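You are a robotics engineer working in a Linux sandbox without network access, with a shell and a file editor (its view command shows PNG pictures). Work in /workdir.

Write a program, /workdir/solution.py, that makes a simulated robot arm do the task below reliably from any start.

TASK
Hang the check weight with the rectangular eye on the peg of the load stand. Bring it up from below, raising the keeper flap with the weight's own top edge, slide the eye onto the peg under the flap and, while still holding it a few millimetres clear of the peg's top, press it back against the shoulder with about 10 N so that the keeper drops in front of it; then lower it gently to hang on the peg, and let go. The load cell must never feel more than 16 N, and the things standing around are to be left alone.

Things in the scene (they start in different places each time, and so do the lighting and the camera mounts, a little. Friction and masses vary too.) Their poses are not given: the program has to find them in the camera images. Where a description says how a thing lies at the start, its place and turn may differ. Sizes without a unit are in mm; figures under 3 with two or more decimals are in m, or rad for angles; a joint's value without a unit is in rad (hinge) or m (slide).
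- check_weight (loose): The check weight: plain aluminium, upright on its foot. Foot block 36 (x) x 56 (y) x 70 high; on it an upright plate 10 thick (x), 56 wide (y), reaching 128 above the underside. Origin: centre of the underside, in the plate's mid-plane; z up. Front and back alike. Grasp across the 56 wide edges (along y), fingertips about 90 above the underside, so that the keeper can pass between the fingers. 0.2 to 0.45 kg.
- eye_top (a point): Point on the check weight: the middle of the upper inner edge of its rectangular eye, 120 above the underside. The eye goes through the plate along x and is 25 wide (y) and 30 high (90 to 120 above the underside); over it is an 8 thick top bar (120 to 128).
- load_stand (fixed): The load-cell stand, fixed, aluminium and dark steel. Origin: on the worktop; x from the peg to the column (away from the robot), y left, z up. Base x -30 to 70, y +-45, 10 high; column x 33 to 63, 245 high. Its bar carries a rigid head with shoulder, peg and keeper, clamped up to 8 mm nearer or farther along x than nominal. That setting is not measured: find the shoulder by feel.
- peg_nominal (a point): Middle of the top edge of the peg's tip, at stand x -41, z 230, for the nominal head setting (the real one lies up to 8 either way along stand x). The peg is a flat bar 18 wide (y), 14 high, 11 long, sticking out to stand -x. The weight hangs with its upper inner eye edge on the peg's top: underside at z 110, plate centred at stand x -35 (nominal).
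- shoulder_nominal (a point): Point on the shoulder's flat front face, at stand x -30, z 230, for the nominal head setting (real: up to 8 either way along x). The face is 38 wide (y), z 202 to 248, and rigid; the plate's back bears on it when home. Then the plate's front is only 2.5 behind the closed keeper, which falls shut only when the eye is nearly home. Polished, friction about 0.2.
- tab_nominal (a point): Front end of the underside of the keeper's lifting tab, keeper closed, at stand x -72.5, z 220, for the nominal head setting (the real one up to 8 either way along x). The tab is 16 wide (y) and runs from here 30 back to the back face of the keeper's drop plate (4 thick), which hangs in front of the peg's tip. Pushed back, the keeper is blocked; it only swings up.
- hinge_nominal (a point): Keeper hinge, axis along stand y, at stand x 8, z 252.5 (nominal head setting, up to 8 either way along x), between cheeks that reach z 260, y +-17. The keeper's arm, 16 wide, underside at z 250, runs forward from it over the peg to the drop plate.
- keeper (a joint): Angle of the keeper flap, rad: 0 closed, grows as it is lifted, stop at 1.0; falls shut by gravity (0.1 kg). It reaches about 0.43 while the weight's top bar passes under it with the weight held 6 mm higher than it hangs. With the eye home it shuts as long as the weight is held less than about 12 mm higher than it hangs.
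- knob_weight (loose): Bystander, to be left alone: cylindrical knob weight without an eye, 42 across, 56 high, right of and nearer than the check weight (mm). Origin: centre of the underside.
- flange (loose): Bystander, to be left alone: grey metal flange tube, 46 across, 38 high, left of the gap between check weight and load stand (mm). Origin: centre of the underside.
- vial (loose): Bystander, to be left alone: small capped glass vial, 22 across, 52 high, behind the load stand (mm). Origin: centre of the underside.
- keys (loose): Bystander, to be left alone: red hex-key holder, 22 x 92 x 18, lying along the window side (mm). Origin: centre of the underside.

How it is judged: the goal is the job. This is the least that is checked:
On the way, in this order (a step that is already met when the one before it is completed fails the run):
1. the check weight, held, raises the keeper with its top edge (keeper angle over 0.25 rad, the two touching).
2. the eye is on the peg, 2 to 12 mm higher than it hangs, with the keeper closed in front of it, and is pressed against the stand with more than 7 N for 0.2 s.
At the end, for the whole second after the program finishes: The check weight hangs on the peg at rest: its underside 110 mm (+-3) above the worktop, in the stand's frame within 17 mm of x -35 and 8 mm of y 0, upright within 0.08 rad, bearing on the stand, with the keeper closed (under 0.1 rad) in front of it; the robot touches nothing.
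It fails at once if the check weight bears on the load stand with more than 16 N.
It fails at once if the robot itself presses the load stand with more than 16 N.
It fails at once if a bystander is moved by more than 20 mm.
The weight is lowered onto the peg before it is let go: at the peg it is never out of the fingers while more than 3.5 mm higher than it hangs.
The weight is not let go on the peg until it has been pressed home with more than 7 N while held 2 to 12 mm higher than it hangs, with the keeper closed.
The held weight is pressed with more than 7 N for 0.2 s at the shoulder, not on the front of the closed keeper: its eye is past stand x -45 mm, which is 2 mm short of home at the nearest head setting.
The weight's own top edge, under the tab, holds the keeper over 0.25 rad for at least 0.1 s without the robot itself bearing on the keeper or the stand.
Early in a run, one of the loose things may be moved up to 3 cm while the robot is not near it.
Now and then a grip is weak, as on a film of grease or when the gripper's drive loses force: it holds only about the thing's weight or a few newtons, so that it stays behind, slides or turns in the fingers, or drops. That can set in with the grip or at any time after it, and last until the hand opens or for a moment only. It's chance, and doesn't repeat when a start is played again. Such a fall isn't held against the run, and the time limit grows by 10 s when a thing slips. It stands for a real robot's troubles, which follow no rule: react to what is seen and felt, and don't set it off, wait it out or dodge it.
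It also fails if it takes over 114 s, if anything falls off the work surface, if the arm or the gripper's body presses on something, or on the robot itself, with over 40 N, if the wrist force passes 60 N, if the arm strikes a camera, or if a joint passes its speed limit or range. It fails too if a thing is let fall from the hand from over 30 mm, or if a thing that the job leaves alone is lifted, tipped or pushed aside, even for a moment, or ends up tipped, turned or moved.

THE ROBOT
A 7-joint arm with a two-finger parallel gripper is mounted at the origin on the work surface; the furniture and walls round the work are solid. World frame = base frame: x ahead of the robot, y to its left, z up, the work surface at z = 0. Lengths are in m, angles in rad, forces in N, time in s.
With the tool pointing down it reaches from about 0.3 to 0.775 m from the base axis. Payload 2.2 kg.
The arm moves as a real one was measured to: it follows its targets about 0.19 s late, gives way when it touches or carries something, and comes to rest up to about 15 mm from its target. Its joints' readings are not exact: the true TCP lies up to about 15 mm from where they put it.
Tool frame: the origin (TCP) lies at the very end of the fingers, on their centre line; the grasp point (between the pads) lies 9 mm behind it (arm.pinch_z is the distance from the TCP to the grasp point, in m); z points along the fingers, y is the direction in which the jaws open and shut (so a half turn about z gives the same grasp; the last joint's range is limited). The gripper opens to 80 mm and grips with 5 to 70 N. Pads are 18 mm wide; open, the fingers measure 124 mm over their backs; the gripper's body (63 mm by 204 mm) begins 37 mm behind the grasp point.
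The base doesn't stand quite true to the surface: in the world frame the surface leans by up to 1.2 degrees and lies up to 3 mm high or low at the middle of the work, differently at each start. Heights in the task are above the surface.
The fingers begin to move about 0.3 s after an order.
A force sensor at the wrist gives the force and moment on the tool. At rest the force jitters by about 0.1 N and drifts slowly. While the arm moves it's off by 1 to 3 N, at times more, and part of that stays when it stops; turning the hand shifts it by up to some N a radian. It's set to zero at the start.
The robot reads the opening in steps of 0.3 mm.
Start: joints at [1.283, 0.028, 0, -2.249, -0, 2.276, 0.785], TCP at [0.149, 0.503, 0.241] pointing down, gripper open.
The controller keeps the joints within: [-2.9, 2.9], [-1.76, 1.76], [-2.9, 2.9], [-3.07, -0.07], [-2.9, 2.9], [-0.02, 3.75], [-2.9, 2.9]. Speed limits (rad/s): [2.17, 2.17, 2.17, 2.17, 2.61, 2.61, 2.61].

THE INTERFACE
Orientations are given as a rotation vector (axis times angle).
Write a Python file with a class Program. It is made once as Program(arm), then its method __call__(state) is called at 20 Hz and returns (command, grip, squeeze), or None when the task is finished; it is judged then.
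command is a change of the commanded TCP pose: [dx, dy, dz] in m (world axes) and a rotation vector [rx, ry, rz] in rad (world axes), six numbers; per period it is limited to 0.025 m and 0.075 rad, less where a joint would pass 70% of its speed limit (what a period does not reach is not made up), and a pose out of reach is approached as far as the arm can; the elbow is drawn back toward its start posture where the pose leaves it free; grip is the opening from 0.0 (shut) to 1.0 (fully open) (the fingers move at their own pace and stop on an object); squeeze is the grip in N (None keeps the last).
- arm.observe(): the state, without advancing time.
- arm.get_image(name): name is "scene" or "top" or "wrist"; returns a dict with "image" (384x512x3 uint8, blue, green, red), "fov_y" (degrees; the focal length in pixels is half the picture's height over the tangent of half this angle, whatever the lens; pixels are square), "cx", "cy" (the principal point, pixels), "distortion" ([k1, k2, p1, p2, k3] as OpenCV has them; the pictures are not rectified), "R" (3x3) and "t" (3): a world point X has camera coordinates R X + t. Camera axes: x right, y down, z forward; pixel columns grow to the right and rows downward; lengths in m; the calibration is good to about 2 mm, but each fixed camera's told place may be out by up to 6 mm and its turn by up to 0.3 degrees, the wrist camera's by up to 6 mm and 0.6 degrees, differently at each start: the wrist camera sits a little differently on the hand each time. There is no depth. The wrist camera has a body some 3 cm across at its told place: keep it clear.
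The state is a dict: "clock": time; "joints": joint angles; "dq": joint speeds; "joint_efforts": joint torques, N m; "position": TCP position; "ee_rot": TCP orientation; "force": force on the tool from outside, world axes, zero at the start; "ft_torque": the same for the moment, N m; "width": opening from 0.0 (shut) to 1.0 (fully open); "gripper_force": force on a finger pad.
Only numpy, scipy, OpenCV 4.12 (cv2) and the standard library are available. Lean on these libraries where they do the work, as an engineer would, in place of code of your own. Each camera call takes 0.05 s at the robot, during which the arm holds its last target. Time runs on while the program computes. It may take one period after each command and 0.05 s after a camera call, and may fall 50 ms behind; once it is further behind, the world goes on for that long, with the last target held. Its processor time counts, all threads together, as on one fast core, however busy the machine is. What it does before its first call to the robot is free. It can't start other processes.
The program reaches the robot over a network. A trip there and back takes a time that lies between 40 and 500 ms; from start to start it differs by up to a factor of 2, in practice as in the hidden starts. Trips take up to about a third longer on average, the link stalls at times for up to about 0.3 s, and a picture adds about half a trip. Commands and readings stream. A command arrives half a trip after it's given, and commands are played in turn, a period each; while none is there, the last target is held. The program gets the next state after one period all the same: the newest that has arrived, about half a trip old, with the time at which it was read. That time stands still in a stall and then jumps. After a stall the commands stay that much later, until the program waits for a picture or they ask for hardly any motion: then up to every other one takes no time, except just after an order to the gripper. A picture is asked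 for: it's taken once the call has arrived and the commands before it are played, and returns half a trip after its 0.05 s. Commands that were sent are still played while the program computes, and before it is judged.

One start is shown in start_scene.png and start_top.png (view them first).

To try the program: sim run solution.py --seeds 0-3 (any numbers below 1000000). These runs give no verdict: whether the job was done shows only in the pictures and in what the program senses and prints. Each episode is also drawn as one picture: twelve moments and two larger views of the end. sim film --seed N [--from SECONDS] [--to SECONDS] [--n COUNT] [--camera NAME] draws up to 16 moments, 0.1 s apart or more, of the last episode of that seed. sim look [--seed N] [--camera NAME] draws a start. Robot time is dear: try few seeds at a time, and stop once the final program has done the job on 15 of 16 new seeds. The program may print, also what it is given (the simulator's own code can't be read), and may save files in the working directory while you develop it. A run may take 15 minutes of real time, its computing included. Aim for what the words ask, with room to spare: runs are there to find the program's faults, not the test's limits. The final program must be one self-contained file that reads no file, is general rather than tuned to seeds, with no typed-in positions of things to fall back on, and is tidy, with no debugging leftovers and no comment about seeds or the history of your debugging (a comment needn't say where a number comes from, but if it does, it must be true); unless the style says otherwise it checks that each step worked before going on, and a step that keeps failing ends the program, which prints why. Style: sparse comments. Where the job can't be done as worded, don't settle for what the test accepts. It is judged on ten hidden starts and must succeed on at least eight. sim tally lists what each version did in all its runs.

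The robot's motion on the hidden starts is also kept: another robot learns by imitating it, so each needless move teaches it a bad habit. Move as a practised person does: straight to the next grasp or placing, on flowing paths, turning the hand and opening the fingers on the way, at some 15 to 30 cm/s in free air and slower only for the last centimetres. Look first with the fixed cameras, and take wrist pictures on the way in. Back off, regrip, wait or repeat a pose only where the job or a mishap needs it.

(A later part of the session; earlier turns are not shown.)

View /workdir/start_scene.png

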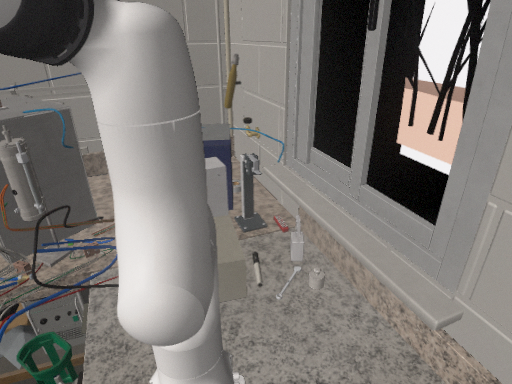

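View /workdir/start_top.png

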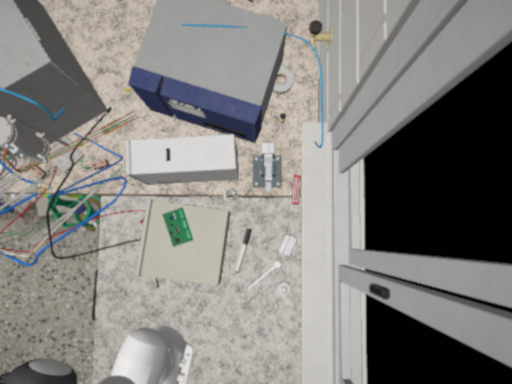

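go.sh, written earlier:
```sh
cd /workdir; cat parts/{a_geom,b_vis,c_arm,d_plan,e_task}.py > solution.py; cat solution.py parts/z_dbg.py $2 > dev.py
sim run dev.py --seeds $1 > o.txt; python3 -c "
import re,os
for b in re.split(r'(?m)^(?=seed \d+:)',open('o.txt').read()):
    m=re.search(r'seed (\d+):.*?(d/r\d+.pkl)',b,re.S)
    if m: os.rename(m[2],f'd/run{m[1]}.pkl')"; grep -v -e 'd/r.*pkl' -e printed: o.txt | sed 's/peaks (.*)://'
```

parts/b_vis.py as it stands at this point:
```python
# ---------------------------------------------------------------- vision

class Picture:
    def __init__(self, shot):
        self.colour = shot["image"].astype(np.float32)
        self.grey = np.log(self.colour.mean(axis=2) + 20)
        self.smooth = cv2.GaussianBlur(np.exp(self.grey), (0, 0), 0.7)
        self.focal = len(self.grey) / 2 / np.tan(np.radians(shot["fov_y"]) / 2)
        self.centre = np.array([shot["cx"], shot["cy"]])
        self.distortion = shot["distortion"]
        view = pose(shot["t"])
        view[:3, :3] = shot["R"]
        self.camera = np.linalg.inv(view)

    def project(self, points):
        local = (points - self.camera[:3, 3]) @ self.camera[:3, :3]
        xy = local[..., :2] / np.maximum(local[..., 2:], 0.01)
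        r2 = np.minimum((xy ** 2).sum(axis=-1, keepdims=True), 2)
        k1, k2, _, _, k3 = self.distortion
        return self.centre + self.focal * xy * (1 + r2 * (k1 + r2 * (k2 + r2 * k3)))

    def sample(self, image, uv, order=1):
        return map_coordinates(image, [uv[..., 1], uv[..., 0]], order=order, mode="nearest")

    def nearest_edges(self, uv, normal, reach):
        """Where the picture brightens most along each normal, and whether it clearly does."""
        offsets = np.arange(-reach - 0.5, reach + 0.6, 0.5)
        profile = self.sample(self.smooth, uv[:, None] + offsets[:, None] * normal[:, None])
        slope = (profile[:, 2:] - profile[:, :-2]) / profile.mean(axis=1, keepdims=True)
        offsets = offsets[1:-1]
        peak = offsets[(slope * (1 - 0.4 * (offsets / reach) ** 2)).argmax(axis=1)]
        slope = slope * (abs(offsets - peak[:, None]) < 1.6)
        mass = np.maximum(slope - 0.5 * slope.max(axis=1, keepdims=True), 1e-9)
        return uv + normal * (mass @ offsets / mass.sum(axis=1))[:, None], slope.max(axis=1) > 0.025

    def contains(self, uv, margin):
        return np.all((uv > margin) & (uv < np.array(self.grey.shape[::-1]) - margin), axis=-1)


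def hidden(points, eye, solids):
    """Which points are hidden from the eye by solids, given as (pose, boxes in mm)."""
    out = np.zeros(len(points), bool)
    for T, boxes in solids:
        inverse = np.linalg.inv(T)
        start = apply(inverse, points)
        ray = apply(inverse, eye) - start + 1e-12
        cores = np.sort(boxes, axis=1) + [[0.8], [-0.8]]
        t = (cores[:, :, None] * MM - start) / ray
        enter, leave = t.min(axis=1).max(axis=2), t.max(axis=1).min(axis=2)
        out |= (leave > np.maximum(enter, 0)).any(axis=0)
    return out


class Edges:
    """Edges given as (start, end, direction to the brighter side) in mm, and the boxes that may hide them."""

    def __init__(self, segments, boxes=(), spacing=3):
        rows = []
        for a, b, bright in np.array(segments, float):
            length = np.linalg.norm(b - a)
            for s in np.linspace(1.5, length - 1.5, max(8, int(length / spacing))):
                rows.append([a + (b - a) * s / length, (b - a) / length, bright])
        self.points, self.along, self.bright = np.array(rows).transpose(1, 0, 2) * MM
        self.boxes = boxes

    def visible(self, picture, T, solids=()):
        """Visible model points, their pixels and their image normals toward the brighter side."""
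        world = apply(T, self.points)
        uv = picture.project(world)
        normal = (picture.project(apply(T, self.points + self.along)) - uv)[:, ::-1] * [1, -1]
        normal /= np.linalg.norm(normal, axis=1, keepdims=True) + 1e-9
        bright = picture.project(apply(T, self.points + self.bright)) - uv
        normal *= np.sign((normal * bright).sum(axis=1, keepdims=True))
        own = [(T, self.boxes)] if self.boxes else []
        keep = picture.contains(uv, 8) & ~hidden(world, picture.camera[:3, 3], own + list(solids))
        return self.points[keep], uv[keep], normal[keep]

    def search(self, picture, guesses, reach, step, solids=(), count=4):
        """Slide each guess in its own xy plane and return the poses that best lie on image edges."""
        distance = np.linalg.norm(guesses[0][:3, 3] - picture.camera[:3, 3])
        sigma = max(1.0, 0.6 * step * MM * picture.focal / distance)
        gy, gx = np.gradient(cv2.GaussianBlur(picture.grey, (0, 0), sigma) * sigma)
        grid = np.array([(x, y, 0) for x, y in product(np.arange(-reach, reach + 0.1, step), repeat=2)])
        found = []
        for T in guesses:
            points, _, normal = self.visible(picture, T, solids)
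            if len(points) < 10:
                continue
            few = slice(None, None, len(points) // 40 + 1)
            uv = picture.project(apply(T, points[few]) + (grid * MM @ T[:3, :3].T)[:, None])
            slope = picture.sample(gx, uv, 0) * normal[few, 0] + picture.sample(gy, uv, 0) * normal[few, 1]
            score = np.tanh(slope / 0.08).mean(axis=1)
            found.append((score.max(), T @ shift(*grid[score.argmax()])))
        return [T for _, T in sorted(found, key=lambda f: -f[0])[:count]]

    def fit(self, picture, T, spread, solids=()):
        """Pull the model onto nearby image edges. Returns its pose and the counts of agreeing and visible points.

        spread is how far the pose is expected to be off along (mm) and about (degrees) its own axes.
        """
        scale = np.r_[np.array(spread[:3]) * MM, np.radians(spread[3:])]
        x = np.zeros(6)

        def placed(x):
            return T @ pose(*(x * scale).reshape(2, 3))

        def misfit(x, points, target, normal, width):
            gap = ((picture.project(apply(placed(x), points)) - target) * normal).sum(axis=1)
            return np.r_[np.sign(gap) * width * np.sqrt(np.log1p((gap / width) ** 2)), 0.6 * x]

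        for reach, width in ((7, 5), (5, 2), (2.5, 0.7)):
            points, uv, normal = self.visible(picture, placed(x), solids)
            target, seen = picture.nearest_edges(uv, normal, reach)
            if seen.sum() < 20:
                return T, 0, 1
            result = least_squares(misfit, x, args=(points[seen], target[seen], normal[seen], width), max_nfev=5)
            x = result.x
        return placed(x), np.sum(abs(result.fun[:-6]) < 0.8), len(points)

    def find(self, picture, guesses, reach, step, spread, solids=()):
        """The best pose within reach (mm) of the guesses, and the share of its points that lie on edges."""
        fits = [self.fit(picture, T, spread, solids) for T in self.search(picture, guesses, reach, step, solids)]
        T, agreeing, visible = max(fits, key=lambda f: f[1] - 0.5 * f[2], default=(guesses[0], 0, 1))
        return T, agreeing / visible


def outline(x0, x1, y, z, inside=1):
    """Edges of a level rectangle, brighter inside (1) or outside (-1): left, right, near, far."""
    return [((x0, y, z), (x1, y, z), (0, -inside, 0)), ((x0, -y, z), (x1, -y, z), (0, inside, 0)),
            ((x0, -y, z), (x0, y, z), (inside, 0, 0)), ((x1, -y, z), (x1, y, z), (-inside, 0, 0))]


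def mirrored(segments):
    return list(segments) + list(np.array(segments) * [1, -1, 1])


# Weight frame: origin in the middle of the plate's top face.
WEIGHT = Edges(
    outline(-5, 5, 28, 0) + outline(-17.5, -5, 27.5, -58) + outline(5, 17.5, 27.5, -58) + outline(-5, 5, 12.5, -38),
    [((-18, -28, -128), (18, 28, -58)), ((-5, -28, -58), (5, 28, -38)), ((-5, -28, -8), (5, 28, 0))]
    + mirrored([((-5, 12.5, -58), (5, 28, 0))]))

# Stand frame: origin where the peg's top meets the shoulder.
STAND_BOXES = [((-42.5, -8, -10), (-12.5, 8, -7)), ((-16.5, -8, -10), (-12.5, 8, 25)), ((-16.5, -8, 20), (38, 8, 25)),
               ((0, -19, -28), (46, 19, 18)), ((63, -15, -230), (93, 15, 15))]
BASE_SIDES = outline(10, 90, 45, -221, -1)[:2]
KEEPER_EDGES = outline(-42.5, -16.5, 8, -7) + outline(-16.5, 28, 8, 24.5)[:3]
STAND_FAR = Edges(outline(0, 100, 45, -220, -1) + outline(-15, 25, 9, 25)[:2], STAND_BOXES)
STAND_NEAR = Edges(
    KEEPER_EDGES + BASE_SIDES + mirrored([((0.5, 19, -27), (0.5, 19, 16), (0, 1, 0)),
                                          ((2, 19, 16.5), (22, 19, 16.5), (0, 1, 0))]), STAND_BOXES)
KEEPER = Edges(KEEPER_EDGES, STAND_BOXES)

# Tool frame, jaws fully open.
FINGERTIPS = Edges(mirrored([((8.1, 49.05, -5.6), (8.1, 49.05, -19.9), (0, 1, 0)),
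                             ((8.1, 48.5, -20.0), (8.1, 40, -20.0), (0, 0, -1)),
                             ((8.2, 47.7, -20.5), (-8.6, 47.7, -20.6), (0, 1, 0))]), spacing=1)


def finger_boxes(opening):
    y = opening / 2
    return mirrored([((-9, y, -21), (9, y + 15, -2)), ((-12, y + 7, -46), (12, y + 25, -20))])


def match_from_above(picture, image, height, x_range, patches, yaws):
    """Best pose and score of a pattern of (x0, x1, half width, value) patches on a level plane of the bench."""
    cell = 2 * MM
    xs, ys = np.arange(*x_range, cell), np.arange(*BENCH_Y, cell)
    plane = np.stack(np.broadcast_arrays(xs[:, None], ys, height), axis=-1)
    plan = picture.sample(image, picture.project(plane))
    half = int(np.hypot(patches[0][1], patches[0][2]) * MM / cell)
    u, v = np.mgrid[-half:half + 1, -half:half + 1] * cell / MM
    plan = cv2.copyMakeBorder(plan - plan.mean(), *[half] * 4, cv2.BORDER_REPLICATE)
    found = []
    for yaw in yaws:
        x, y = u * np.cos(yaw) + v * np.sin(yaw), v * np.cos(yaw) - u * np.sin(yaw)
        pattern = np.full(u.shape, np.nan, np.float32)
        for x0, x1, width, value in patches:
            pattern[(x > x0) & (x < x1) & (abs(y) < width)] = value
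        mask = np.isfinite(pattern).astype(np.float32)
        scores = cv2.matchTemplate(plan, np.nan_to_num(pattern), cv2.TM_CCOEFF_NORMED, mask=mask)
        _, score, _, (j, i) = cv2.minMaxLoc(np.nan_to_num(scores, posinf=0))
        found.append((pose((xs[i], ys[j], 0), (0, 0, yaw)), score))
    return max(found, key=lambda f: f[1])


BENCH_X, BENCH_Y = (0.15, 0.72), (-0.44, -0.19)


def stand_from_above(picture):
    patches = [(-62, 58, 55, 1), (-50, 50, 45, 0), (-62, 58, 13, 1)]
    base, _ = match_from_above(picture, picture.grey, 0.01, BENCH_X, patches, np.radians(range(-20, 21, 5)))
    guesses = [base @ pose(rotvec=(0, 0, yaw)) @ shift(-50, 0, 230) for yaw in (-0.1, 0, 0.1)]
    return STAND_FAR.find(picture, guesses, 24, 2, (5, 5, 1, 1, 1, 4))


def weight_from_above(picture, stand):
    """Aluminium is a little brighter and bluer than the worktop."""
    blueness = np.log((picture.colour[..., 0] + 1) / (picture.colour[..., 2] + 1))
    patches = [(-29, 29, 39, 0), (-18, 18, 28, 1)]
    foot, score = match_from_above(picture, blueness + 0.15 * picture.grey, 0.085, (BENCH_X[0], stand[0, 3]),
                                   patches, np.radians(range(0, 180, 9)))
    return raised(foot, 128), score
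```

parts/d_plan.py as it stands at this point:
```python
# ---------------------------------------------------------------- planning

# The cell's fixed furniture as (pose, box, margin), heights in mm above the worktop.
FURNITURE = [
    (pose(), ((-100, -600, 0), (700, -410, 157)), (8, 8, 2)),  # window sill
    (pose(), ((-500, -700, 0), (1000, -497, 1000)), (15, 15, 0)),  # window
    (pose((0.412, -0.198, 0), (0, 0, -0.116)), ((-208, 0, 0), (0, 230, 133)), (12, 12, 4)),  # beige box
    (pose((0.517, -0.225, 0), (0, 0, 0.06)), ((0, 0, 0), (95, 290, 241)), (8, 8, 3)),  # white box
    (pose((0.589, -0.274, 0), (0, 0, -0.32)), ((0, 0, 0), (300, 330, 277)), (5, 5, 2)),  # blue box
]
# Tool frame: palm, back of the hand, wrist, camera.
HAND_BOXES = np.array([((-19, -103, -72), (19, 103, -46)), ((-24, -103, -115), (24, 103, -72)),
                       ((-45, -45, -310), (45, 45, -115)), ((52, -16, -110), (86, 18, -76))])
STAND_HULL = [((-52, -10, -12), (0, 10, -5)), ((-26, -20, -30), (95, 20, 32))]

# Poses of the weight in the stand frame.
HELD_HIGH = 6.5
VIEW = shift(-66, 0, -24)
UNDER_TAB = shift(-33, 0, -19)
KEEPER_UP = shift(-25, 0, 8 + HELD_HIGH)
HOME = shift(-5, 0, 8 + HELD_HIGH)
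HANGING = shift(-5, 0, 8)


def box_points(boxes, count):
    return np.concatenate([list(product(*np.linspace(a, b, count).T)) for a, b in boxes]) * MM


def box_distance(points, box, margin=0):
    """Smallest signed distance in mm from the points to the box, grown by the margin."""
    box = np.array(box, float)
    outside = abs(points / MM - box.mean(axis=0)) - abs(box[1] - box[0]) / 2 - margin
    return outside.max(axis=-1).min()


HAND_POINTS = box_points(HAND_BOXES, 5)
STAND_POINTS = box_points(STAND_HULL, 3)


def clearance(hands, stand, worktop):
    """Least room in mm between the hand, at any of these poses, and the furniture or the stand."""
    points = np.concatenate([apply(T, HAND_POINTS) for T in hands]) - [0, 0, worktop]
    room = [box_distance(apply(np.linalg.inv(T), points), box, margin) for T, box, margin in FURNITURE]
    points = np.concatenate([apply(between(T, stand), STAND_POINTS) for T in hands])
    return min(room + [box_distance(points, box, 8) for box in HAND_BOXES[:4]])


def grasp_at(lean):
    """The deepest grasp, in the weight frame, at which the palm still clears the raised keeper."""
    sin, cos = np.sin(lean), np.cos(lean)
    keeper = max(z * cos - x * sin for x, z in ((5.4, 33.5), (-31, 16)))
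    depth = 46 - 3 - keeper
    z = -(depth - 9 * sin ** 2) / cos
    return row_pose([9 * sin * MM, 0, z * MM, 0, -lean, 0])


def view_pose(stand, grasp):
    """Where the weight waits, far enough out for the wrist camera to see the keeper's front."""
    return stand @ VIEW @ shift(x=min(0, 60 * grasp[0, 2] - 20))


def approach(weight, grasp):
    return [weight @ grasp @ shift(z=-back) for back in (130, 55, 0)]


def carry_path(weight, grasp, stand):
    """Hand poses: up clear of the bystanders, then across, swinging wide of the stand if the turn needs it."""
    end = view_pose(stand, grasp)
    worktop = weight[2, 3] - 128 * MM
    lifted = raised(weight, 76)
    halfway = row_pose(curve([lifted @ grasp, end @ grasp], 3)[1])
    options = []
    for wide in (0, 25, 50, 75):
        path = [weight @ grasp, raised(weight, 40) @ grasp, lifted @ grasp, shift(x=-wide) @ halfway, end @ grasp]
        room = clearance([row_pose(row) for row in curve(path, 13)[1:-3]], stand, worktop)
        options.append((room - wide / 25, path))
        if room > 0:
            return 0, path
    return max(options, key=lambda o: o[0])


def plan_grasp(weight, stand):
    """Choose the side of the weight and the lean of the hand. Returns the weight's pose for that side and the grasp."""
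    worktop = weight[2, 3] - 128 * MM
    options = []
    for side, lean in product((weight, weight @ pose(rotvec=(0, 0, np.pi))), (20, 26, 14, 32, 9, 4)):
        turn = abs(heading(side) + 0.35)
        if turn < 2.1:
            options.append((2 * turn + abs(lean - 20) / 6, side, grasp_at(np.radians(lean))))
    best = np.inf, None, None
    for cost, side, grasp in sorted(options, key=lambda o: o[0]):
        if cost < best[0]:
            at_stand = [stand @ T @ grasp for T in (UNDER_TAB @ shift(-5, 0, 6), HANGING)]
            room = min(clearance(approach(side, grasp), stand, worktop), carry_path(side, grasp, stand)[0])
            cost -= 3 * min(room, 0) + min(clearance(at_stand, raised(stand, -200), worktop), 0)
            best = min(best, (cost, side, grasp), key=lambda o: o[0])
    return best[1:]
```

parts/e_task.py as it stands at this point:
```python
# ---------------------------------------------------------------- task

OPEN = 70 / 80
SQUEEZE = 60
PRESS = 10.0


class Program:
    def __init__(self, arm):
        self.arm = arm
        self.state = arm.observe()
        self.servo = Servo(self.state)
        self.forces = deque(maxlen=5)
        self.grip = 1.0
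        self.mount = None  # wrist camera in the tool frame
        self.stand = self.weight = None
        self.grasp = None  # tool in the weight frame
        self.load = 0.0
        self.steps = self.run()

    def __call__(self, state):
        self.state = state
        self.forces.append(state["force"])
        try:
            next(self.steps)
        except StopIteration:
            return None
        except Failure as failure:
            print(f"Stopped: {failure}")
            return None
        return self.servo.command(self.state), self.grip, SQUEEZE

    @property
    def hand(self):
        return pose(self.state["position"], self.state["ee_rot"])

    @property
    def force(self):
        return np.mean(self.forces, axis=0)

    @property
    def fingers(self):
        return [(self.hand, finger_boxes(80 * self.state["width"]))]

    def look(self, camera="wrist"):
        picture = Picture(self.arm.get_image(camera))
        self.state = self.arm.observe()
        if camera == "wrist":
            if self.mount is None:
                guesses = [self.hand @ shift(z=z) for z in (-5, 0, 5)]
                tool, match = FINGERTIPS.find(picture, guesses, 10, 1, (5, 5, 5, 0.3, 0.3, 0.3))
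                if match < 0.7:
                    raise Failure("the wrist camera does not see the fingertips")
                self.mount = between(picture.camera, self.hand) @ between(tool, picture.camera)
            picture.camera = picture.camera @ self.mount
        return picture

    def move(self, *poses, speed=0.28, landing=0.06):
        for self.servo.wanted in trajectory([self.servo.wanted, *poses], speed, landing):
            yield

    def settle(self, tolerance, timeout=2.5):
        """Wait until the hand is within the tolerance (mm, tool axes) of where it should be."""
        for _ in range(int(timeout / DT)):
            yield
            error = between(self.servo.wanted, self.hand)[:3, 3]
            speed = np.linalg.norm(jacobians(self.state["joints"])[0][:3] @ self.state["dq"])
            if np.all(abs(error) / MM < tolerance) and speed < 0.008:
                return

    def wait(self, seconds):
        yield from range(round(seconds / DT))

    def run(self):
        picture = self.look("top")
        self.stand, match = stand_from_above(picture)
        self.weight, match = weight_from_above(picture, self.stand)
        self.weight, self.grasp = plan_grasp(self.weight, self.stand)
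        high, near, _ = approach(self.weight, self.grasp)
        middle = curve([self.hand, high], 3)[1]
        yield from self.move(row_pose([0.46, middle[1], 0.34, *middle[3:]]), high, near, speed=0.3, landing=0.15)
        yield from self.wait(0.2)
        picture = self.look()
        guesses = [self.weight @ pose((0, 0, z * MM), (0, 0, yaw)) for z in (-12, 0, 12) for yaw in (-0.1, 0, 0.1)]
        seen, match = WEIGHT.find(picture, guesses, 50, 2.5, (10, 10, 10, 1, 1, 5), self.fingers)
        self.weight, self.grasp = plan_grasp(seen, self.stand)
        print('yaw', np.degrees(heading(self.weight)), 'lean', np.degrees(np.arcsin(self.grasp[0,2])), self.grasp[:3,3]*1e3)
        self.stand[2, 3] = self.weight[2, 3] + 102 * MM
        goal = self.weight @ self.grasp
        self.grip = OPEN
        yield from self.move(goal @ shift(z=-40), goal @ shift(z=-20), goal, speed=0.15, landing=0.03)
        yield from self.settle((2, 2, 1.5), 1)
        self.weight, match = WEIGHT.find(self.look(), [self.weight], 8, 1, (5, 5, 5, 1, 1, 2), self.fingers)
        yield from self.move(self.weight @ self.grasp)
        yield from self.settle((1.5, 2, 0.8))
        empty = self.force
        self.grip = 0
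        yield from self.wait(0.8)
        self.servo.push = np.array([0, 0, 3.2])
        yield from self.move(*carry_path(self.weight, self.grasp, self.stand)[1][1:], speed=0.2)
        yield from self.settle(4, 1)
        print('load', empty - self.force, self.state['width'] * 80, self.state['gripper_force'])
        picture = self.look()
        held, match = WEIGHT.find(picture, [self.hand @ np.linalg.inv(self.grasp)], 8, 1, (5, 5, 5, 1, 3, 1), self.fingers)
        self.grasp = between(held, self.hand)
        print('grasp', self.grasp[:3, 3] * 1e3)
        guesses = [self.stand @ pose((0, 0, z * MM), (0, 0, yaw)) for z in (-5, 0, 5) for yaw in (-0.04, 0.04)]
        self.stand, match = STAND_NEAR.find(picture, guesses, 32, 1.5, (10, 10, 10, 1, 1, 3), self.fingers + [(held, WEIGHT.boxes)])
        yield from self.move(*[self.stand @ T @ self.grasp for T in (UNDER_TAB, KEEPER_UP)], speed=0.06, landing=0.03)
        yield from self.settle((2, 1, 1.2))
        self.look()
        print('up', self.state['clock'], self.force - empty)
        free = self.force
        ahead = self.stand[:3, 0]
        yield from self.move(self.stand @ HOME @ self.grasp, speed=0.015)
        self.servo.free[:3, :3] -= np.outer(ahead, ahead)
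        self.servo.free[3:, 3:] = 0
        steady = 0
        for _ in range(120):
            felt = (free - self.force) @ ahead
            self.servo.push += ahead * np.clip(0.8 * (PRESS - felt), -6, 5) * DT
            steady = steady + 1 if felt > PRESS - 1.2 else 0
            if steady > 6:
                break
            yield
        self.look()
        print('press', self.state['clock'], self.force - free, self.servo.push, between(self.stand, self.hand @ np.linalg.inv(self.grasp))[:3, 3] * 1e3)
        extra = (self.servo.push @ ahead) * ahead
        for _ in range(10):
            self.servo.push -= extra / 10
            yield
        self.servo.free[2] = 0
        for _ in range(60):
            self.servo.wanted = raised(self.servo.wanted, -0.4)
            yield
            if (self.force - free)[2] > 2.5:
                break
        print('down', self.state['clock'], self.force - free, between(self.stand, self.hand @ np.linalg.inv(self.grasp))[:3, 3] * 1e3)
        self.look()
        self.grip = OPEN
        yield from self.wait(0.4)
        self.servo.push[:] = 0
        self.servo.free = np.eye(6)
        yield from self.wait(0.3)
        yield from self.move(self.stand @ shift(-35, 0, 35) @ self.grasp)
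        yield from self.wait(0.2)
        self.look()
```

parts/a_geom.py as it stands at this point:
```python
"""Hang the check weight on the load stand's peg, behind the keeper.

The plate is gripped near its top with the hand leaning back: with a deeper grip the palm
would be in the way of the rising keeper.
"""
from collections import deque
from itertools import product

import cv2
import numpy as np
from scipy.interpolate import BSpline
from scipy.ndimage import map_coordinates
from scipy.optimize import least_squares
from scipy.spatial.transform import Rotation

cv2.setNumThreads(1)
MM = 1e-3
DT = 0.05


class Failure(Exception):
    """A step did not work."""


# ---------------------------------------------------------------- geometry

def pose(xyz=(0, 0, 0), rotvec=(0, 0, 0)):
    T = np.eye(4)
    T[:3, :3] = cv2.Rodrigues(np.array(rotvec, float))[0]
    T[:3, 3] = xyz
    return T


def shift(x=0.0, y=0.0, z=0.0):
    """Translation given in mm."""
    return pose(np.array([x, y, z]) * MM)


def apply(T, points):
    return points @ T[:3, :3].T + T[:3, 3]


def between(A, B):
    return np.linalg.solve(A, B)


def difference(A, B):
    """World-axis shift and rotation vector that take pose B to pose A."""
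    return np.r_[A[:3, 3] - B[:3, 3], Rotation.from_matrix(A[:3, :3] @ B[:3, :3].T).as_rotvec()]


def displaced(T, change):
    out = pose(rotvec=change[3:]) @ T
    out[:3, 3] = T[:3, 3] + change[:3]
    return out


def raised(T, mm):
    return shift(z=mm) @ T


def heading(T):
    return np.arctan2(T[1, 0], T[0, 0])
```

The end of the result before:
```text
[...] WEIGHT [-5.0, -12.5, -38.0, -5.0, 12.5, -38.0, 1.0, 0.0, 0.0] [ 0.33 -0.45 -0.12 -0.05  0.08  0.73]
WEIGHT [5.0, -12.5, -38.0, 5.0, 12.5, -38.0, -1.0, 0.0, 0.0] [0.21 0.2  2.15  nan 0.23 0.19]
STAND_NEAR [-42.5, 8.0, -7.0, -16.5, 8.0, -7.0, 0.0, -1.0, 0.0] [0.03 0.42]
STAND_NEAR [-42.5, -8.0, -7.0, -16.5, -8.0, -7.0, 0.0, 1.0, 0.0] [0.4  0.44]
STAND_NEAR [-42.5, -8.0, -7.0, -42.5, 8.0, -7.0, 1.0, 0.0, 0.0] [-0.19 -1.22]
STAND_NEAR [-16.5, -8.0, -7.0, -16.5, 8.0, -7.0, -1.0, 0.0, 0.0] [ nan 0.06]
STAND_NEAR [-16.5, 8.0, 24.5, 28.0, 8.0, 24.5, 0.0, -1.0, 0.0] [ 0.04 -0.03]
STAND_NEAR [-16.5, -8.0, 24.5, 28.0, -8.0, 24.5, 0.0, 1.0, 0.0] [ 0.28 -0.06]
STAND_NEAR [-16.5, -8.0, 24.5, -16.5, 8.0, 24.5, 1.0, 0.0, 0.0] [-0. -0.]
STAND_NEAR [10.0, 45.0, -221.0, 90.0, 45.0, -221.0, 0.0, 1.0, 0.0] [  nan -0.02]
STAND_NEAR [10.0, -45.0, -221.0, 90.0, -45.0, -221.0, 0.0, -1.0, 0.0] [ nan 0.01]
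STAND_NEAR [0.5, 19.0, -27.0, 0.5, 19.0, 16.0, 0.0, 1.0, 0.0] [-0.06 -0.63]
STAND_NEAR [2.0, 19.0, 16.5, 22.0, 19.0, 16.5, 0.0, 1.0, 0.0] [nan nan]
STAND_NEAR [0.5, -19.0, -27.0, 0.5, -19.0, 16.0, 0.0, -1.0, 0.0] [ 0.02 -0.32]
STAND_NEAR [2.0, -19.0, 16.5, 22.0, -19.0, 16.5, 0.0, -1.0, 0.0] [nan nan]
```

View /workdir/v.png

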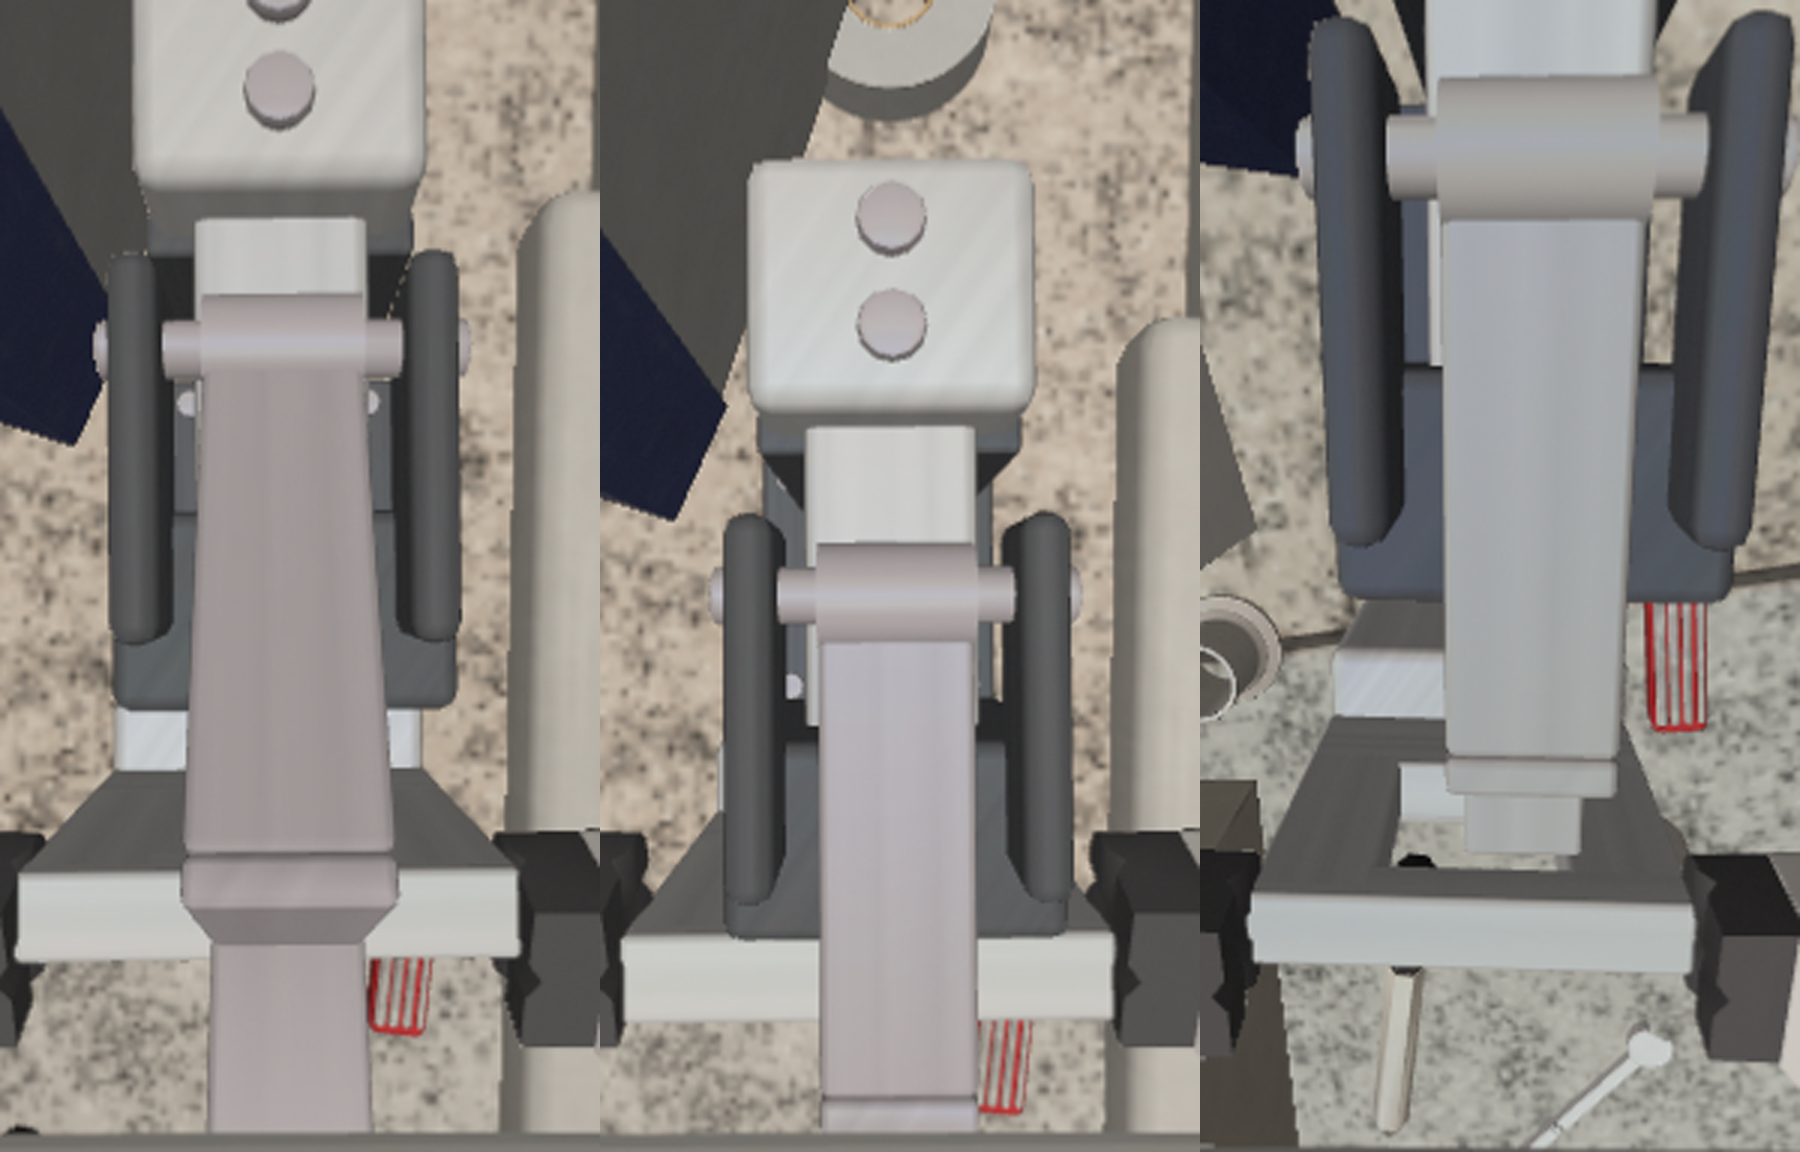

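```bash
cd /workdir; python3 - <<'E'
s=open('parts/b_vis.py').read()
a=s.index("# Weight frame");b=s.index("# Tool frame, jaws")
s=s[:a]+'''# Weight frame: origin in the middle of the plate's top face. Rounded edges make the bright faces a little small.
WEIGHT_BOXES = ([((-18, -28, -128), (18, 28, -58)), ((-5, -28, -60), (5, 28, -38)), ((-5, -28, -8), (5, 28, 0))]
                + mirrored([((-5, 12.5, -58), (5, 28, 0))]))
LOWER_FACES = outline(-17.2, -5, 27, -58) + outline(5, 17.4, 27, -58) + outline(-4.7, 4.7, 12.6, -38)
WEIGHT = Edges(outline(-4.7, 4.8, 27.85, 0) + LOWER_FACES, WEIGHT_BOXES)
WEIGHT_HELD = Edges(outline(-4.7, 4.8, 27.4, 0) + LOWER_FACES, WEIGHT_BOXES)

# Stand frame: origin where the peg's top meets the shoulder. Keeper frame: origin on the hinge.
HINGE = shift(38, 0, 22.5)
HEAD_BOXES = [((0, -19, -28), (22, 19, 18)), ((63, -15, -230), (93, 15, 15))]
KEEPER_BOXES = [((-81, -9, -33), (-50, 9, -29)), ((-55, -8.5, -33), (-50, 8.5, 2)), ((-55, -8.5, -3), (0, 8.5, 2))]
STAND_BOXES = HEAD_BOXES + list(KEEPER_BOXES + HINGE[:3, 3] / MM)
STAND_FAR = Edges(outline(0, 100, 45, -220, -1) + outline(-15, 25, 9, 25)[:2], STAND_BOXES)
STAND_NEAR = Edges(outline(-42.3, -16.5, 7.8, -7) + outline(-16.2, 20, 7.85, 24.3)[:3]
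                   + outline(10, 50, 45, -221, -1)[:2] + mirrored([((1, 19, -26), (1, 19, 15), (0, 1, 0))]),
                   STAND_BOXES, spacing=1.5)
KEEPER = Edges(outline(-49.9, -10, 7.85, 1.8)[:3] + outline(-54, -51.1, 7.85, 1.8)[3:], spacing=1.5)

'''+s[b:]
s=s.replace("y = opening / 2\n","y = opening / 2 + 1\n")
open('parts/b_vis.py','w').write(s)
s=open('parts/d_plan.py').read()
s=s.replace("VIEW = shift(-66, 0, -24)\n","").replace("return stand @ VIEW @ shift(x=min(0, 60 * grasp[0, 2] - 20))","camera = apply(grasp, HAND_BOXES[3].mean(axis=0) * MM)\n    return stand @ shift(-40 - camera[0] / MM, 0, -22)")
s=s.replace("return [weight @ grasp @ shift(z=-back) for back in (130, 55, 0)]","return [raised(weight, 45) @ grasp @ shift(z=-80), raised(weight, 45) @ grasp, weight @ grasp]").replace("HAND_BOXES[:4]","HAND_BOXES")
open('parts/d_plan.py','w').write(s)
E
cat > parts/e_task.py <<'E'
# ---------------------------------------------------------------- task

OPEN = 70 / 80
SQUEEZE, FULL_SQUEEZE = 45, 70
PRESS = 10.0
TYPICAL_LOAD = 3.2
ATTEMPTS = 4


def require(condition, reason):
    if not condition:
        raise Failure(reason)


def variations(T, heights, yaws=(0,)):
    return [T @ pose((0, 0, z * MM), (0, 0, yaw)) for z, yaw in product(heights, yaws)]


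class Program:
    def __init__(self, arm):
        self.arm = arm
        self.state = arm.observe()
        self.servo = Servo(self.state)
        self.forces = deque(maxlen=4)
        self.grip, self.squeeze = 1.0, SQUEEZE
        self.told_mount = self.mount = None  # wrist camera in the tool frame
        self.stand = None
        self.weight = None  # where it was last at rest
        self.grasp = None  # tool in the weight frame
        self.load = TYPICAL_LOAD
        self.carrying_force = None
        self.holding = self.on_peg = False
        self.steps = self.run()

    def __call__(self, state):
        self.state = state
        self.forces.append(state["force"])
        try:
            next(self.steps)
        except StopIteration:
            return None
        except Failure as failure:
            print(f"Stopped: {failure}.")
            return None
        return self.servo.command(self.state), self.grip, self.squeeze

    def run(self):
        self.survey()
        high, near, _ = approach(self.weight, self.grasp)
        halfway = curve([self.hand, high], 3)[1]
        yield from self.move(row_pose([0.44, halfway[1], 0.34, *halfway[3:]]), high, near, speed=0.3, landing=0.1)
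        for attempt in range(1, ATTEMPTS + 1):
            try:
                if not self.on_peg:
                    yield from self.find_weight()
                yield from self.take_hold()
                if not self.on_peg:
                    yield from self.carry()
                    yield from self.raise_keeper()
                yield from self.press_home()
                break
            except Failure as failure:
                print(f"Attempt {attempt}: {failure}.")
                yield from self.recover()
        else:
            raise Failure(f"the weight was not pressed home in {ATTEMPTS} attempts")
        yield from self.hang()
        yield from self.withdraw()
        require(self.on_peg, "the weight is not seen hanging behind the closed keeper")
        print("The weight hangs on the peg behind the closed keeper.")

    # ---- sensing

    @property
    def hand(self):
        return pose(self.state["position"], self.state["ee_rot"])

    @property
    def force(self):
        return np.mean(self.forces, axis=0)

    @property
    def held_at(self):
        """Position of the held weight in the stand frame, in mm."""
        return between(self.stand, self.hand @ np.linalg.inv(self.grasp))[:3, 3] / MM

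    def survey(self):
        picture = Picture(self.arm.get_image("top"))
        self.stand, match = stand_from_above(picture)
        require(match > 0.5, "the top camera does not see the stand")
        weight, match = weight_from_above(picture, self.stand)
        require(match > 0.5, "the top camera does not see the weight")
        self.weight, self.grasp = plan_grasp(weight, self.stand)

        picture = Picture(self.arm.get_image("wrist"))
        tool, match = FINGERTIPS.find(picture, variations(self.hand, (-5, 0, 5)), 10, 1, (5, 5, 5, 0.3, 0.3, 0.3))
        require(match > 0.7, "the wrist camera does not see the fingertips")
        self.told_mount, self.mount = between(self.hand, picture.camera), between(tool, picture.camera)

    def look(self):
        """A wrist picture, with the hand's pose and the fingers' solids at the moment it was taken."""
        picture = Picture(self.arm.get_image("wrist"))
        self.state = self.arm.observe()
        hand = picture.camera @ np.linalg.inv(self.told_mount)
        picture.camera = hand @ self.mount
        return picture, hand, [(hand, finger_boxes(80 * self.state["width"]))]

    def measure_grasp(self, picture, hand, solids):
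        """Update the grasp from the picture. Returns how far the weight has slid, in mm."""
        expected = hand @ np.linalg.inv(self.grasp)
        guesses = [expected @ shift(x, 0, z) for x, z in product(range(-8, 5, 2), range(-8, 3, 2))]
        held, match = WEIGHT_HELD.find(picture, guesses, 0, 1.5, (4, 1, 4, 0.7, 2, 1), solids)
        require(match > 0.45, "the weight is not seen in the fingers")
        self.grasp = between(held, hand)
        return np.hypot(*between(expected, held)[[0, 2], 3]) / MM

    def measure_keeper(self, picture):
        """Returns the keeper's angle and the stand's solids, and corrects the stand's place sideways."""
        guesses = [self.stand @ HINGE @ pose(rotvec=(0, angle, 0)) for angle in np.arange(0, 0.6, 0.1)]
        keeper, match = KEEPER.find(picture, guesses, 4, 1, (1.5, 3, 1, 0.3, 4, 0.5))
        require(match > 0.45, "the keeper is not seen")
        local = between(self.stand, keeper)
        self.stand = self.stand @ shift(y=(local @ shift(x=-43))[1, 3] / MM)
        return np.arcsin(local[0, 2]), [(self.stand, HEAD_BOXES), (keeper, KEEPER_BOXES)]

    # ---- moving

    def tick(self):
        yield
        if self.holding and self.state["width"] < 50 / 80:
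            self.holding = False
            raise Failure("the weight slipped out of the fingers")

    def wait(self, seconds):
        for _ in range(round(seconds / DT)):
            yield from self.tick()

    def move(self, *poses, speed=0.2, landing=0.06):
        for self.servo.wanted in trajectory([self.servo.wanted, *poses], speed, landing):
            yield from self.tick()

    def settle(self, tolerance, timeout=2.5):
        """Wait until the hand is slow and within the tolerance (mm, tool axes) of where it should be."""
        for _ in range(round(timeout / DT)):
            error = between(self.servo.wanted, self.hand)[:3, 3]
            speed = np.linalg.norm(jacobians(self.state["joints"])[0][:3] @ self.state["dq"])
            if np.all(abs(error) / MM < tolerance) and speed < 8 * MM * np.min(tolerance):
                return
            yield from self.tick()

    def guarded(self, limit, *steps):
        """Run the steps, but stop where the hand is if the force changes by more than the limit."""
        before = self.force
        for _ in chain(*steps):
            yield
            if np.linalg.norm(np.mean(list(self.forces)[-2:], axis=0) - before) > limit:
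                self.servo.wanted = self.hand
                raise Failure("something is in the way")

    def ramp_push(self, push, seconds):
        for self.servo.push in np.linspace(self.servo.push, push, round(seconds / DT) + 1)[1:]:
            yield from self.tick()

    def let_go(self):
        self.holding = False
        self.grip = OPEN
        self.servo.push = np.zeros(3)
        for _ in range(60):
            yield
            if self.state["width"] > 60 / 80:
                self.servo.free = np.eye(6)
                return
        raise Failure("the fingers do not open")

    # ---- steps

    def find_weight(self):
        yield from self.wait(0.15)
        picture, _, fingers = self.look()
        for reach, yaws in ((45, (-0.1, 0, 0.1)), (60, np.arange(-1.5, 1.6, 0.15))):
            guesses = variations(self.weight, (-10, 0, 10), yaws)
            weight, match = WEIGHT.find(picture, guesses, reach, 2.5, (10, 10, 10, 1, 1, 5), fingers)
            if match > 0.7:
                break
        require(match > 0.6, "the wrist camera does not see the weight standing")
        self.stand[2, 3] = weight[2, 3] + 102 * MM
        self.weight, self.grasp = plan_grasp(weight, self.stand, heading(self.hand))

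    def take_hold(self):
        goal = self.weight @ self.grasp
        self.grip = OPEN
        path = [goal @ shift(z=-25), goal]
        if abs(heading(goal) - heading(self.hand)) > 0.5:
            path = [raised(self.hand, 120), raised(goal, 165), raised(goal, 45), goal]
        yield from self.guarded(8, self.move(*path, landing=0.03), self.settle((1.5, 2, 0.8)))
        picture, hand, fingers = self.look()
        w, match = WEIGHT.find(picture, [self.weight], 4, 1, (5, 5, 5, 1, 1, 2), fingers)
        print('lean', round(np.degrees(np.arcsin(self.grasp[0,2]))), self.grasp[:3,3]*1e3, 'got', between(w, hand)[:3,3]*1e3, 'vis', between(self.weight, w)[:3,3]*1e3)
        self.grip, self.squeeze = 0.0, SQUEEZE
        for _ in range(40):
            yield
            if self.state["gripper_force"] > 1:
                break
        require(52 < 80 * self.state["width"] < 60, "the fingers did not close on the weight")
        self.holding = True
        self.servo.push = np.array([0, 0, self.load])

    def carry(self):
        empty = self.force
        _, path = carry_path(self.weight, self.grasp, self.stand)
        yield from self.guarded(12, self.move(*path[1:]), self.settle(5, 1))
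        picture, hand, fingers = self.look()
        held = [(hand @ np.linalg.inv(self.grasp), WEIGHT_BOXES)]
        upright = self.weight @ pose(rotvec=(0, 0, heading(self.stand) - heading(self.weight)))
        upright[:3, 3] = self.stand[:3, 3]
        guesses = variations(upright, (-4, 0, 4), (-0.03, 0.03))
        stand, match = STAND_NEAR.find(picture, guesses, 30, 1.5, (10, 10, 5, 0.5, 0.5, 3), fingers + held)
        require(match > 0.5, "the wrist camera does not see the stand")
        self.stand = stand
        slid = self.measure_grasp(picture, hand, fingers + [(stand, STAND_BOXES)])
        print('grasp', self.grasp[:3, 3] * 1e3, 'load', empty - self.force, round(self.state['gripper_force'], 1))
        require(slid < 4, "the weight slid in the fingers on the way")
        self.carrying_force = self.force
        self.load = np.clip((empty - self.force)[2], 2.0, 4.4)
        self.servo.push = np.array([0, 0, self.load])

    def raise_keeper(self):
        path = [self.stand @ T @ self.grasp for T in (UNDER_TAB, KEEPER_UP)]
        yield from self.guarded(4.5, self.move(*path, speed=0.07, landing=0.03), self.settle(3, 1))
        picture, hand, fingers = self.look()
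        angle, solids = self.measure_keeper(picture)
        require(angle > 0.25, "the keeper did not rise")
        require(self.measure_grasp(picture, hand, fingers + solids) < 2.5, "the weight slid under the keeper")
        print('up', round(angle, 2), self.held_at, 'grasp', self.grasp[:3, 3] * 1e3, self.force - self.carrying_force)
        lined_up = self.stand @ AT_PEG @ self.grasp
        yield from self.guarded(4.5, self.move(lined_up, speed=0.02), self.settle((2.5, 1.2, 1.8)))

    def press_home(self):
        for _ in range(3):
            yield from self.guarded(8, self.move(self.stand @ HOME @ self.grasp, speed=0.015))
            yield from self.press()
            picture, hand, fingers = self.look()
            angle, solids = self.measure_keeper(picture)
            self.measure_grasp(picture, hand, fingers + solids)
            x, _, z = self.held_at - HANGING[:3, 3] / MM
            print('press', round(angle, 2), self.held_at, 'grasp', self.grasp[:3, 3] * 1e3, self.force - self.carrying_force, self.servo.push)
            require(angle < 0.09 and x > -4, "the keeper did not fall shut")
            yield from self.ramp_push([0, 0, self.load], 0.5)
            if 3 < z < 11:
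                return
        raise Failure("the weight does not stay just clear of the peg while it is pressed")

    def press(self):
        """Lean forward until the shoulder has pushed back steadily with the wanted force."""
        ahead = self.stand[:3, 0]
        self.servo.free[:3, :3] = np.eye(3) - np.outer(ahead, ahead)
        since = self.state["clock"]
        for _ in range(160):
            felt = (self.carrying_force - self.force) @ ahead
            beyond = self.held_at[0] - HOME[0, 3] / MM
            require(felt < 4 or beyond > -6, "the eye missed the peg")
            require(beyond < 9, "the weight slides in the fingers when it is pressed")
            if beyond > 3:
                self.squeeze = FULL_SQUEEZE
            if felt > 5:
                self.servo.free *= 0.8
            if felt < PRESS - 1.5:
                since = self.state["clock"]
            elif self.state["clock"] > since + 0.3:
                return
            self.servo.push = self.servo.push + ahead * np.clip(0.8 * (PRESS - felt), -6, 4.5) * DT
            yield from self.tick()
        raise Failure("the shoulder was not felt")

    def set_down(self, place):
        """Lower the weight until its support carries it, and let go."""
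        self.servo.free = np.diag([0, 0, 0, 1, 1, 1.0])
        yield from self.move(place @ self.grasp, speed=0.05, landing=0.015)
        for _ in range(100):
            height = (self.hand @ np.linalg.inv(self.grasp) - place)[2, 3] / MM
            borne = (self.force - self.carrying_force)[2]
            if borne > 0.75 * self.load and height < 2.5 or borne > self.load + 3:
                print('down', self.held_at, self.force - self.carrying_force)
                yield from self.let_go()
                return
            self.servo.push = self.servo.push - [0, 0, 2.5 * DT]
            yield
        raise Failure("nothing takes the weight's load")

    def hang(self):
        x, y, _ = self.held_at
        yield from self.set_down(self.stand @ shift(x - 0.5, y, HANGING[2, 3] / MM))

    def withdraw(self):
        """Leave the stand with open fingers and see whether the weight hangs there."""
        yield from self.move(self.stand @ shift(-45, 0, 35) @ self.grasp, landing=0.1)
        yield from self.wait(0.15)
        picture, _, fingers = self.look()
        angle, solids = self.measure_keeper(picture)
        weight, match = WEIGHT.find(picture, [self.stand @ HANGING], 5, 1, (3, 3, 2, 1, 1, 3), fingers + solids)
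        print('end', round(angle, 2), between(self.stand, weight)[:3, 3] * 1e3)
        self.on_peg = angle < 0.1 and match > 0.5
        if self.on_peg:
            self.weight = weight

    def recover(self):
        raise Failure('no recovery')
        yield
E
sed -i 's/import product/import chain, product/' parts/a_geom.py
python3 - <<'E'
s=open('/workdir/parts/d_plan.py').read()
s=s.replace("HOME = ","AT_PEG = shift(-20, 0, 8 + HELD_HIGH)\nHOME = ").replace("def plan_grasp(weight, stand):","def plan_grasp(weight, stand, hand_heading=None):").replace('''        if turn < 2.1:
''','''        if turn < 2.1:
            turn += 0 if hand_heading is None else 3 * abs(heading(side) - hand_heading)
''')
open('/workdir/parts/d_plan.py','w').write(s)
E
bash go.sh 2-7
```

```text
seed 2: ran (16.91 s, 0.6 s of it while the program computed)
   {'wrist_N': 12.7, 'joint_speed': 0.45}
      fit 0 STAND_FAR [ 550.2 -330.4  230.3    0.7   -0.7   -8.8] 0.99
      fit 2 WEIGHT [ 434.6 -291.7  131.    -0.5   -0.4  -79.3] 0.93
      fit 3 WEIGHT [ 434.7 -291.7  131.8   -0.6   -0.5  -79.1] 0.95
    lean 4 [ 0.6  0.  -9.9] got [ -0.3  -0.  -11.3] vis [-0.   0.1  0.8]
      fit 4 STAND_NEAR [ 542.9 -337.2  235.4   -0.7    0.2   -8.9] 0.95
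      fit 4 WEIGHT_HELD [ 449.2 -318.4  212.6   -0.4   -0.3   -8.7] 0.88
    grasp [ -1.8  -0.1 -12.6] load [-0.7  0.4  4.6] 45.0
    Attempt 1: something is in the way.
    Stopped: no recovery.
seed 3: ran (27.51 s, 0.93 s of it while the program computed)
   {'wrist_N': 9.91, 'joint_speed': 0.6}
      fit 0 STAND_FAR [ 559.7 -358.8  230.3    0.1   -0.8    1.7] 0.99
      fit 2 WEIGHT [ 425.7 -291.   127.2   -0.2   -1.3  -21. ] 0.94
      fit 3 WEIGHT [ 426.5 -291.2  129.    -0.2   -1.5  -20.9] 0.99
    lean 20 [  3.1   0.  -13.1] got [  1.7  -0.4 -14.8] vis [0.8 0.2 1.7]
      fit 4 STAND_NEAR [ 561.  -359.7  234.5   -0.9   -1.4    2.6] 0.84
      fit 4 WEIGHT_HELD [ 485.3 -361.4  210.7   -0.    -0.8    1. ] 0.99
    grasp [  1.9   0.  -16.5] load [-0.3  0.   3.2] 45.0
      fit 5 KEEPER [ 597.3 -359.6  258.1   -1.5   20.8    2.1] 0.78
      fit 5 WEIGHT_HELD [ 535.8 -361.5  246.2   -0.9   -0.3    2.5] 0.88
    up 0.39 [-25.3   1.   13.2] grasp [  2.1   0.  -16.4] [ 0.1  0.2 -0.6]
      fit 6 KEEPER [ 595.2 -359.7  258.5   -0.8   -5.9    2.4] 0.97
      fit 6 WEIGHT_HELD [ 554.8 -361.7  249.1   -1.1   -2.7    2.5] 0.85
    press -0.08 [-5.9 -0.2 14.7] grasp [  1.6   0.1 -16.7] [-8.7 -2.4  0.4] [10.4  0.5  3.4]
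    down [-6.3  1.4  9.2] [-0.   0.5  2.5]
      fit 7 KEEPER [ 596.3 -359.9  257.9   -0.8   -7.2    2.6] 0.94
      fit 7 WEIGHT [ 553.9 -361.   240.5   -1.1   -1.1    2.6] 0.81
    end -0.1 [-7.   1.   6.2]
    The weight hangs on the peg behind the closed keeper.
seed 4: ran (8.46 s, 0.56 s of it while the program computed)
   {'wrist_N': 29.49, 'joint_speed': 0.37}
      fit 0 STAND_FAR [ 566.4 -294.2  229.9   -0.2    0.1  -10.1] 0.9
      fit 2 WEIGHT [ 426.3 -390.6  137.    -0.6    1.9   48.9] 0.96
    Attempt 1: something is in the way.
    Stopped: no recovery.
seed 5: ran (17.04 s, 0.48 s of it while the program computed)
   {'wrist_N': 6.11, 'joint_speed': 0.24}
      fit 0 STAND_FAR [ 561.4 -287.9  230.     1.    -0.3   -4.8] 0.92
      fit 2 WEIGHT [ 312.1 -343.9  131.4    0.1    0.2  -43.7] 0.88
      fit 3 WEIGHT [ 313.7 -341.8  131.1    0.1    0.1  -43.4] 0.92
    lean 14 [  2.2   0.  -11.6] got [  2.2  -2.6 -10.9] vis [-0.3  2.7 -0.3]
      fit 4 STAND_NEAR [ 555.7 -292.2  235.5   -0.3   -0.6   -4.1] 0.89
      fit 4 WEIGHT_HELD [ 477.8 -281.1  211.5    1.3   -0.2   -4.8] 0.92
    grasp [  1.7  -0.1 -12.5] load [ 0.5 -0.   4.2] 45.0
    Attempt 1: something is in the way.
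    Stopped: no recovery.
seed 6: ran (9.77 s, 0.5 s of it while the program computed)
   {'wrist_N': 10.41, 'joint_speed': 0.55}
      fit 0 STAND_FAR [ 543.6 -314.2  230.1   -0.    -0.7   -2.4] 0.92
      fit 2 WEIGHT [ 455.  -322.1  134.6   -0.7    0.3    5.8] 0.94
    Attempt 1: something is in the way.
    Stopped: no recovery.
seed 7: ran (16.36 s, 0.52 s of it while the program computed)
   {'wrist_N': 15.91, 'joint_speed': 0.64}
      fit 0 STAND_FAR [ 550.  -282.4  230.2    0.9   -0.4   -5.7] 0.92
      fit 2 WEIGHT [ 377.8 -299.6  133.7   -0.1   -0.1   16.9] 0.93
      fit 3 WEIGHT [ 378.6 -298.2  135.1   -1.1    0.1   17.4] 0.85
    lean 9 [  1.4   0.  -10.7] got [ -0.3  -0.8 -14.5] vis [1.2 1.1 1.4]
      fit 4 STAND_NEAR [ 554.7 -286.8  238.9   -0.6    0.4   -5.5] 0.99
      fit 4 WEIGHT_HELD [ 458.1 -272.3  216.2    0.7   -0.5   -6.4] 0.93
    grasp [  0.6  -0.  -12.9] load [-0.   0.1  4.2] 45.0
    Attempt 1: something is in the way.
    Stopped: no recovery.
seed 2 drawn, picture: /workdir/pics/film_39_2.png
seed 3 drawn, picture: /workdir/pics/film_39_3.png
seed 4 drawn, picture: /workdir/pics/film_39_4.png
seed 5 drawn, picture: /workdir/pics/film_39_5.png
seed 6 drawn, picture: /workdir/pics/film_39_6.png
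seed 7 drawn, picture: /workdir/pics/film_39_7.png
6 run
```

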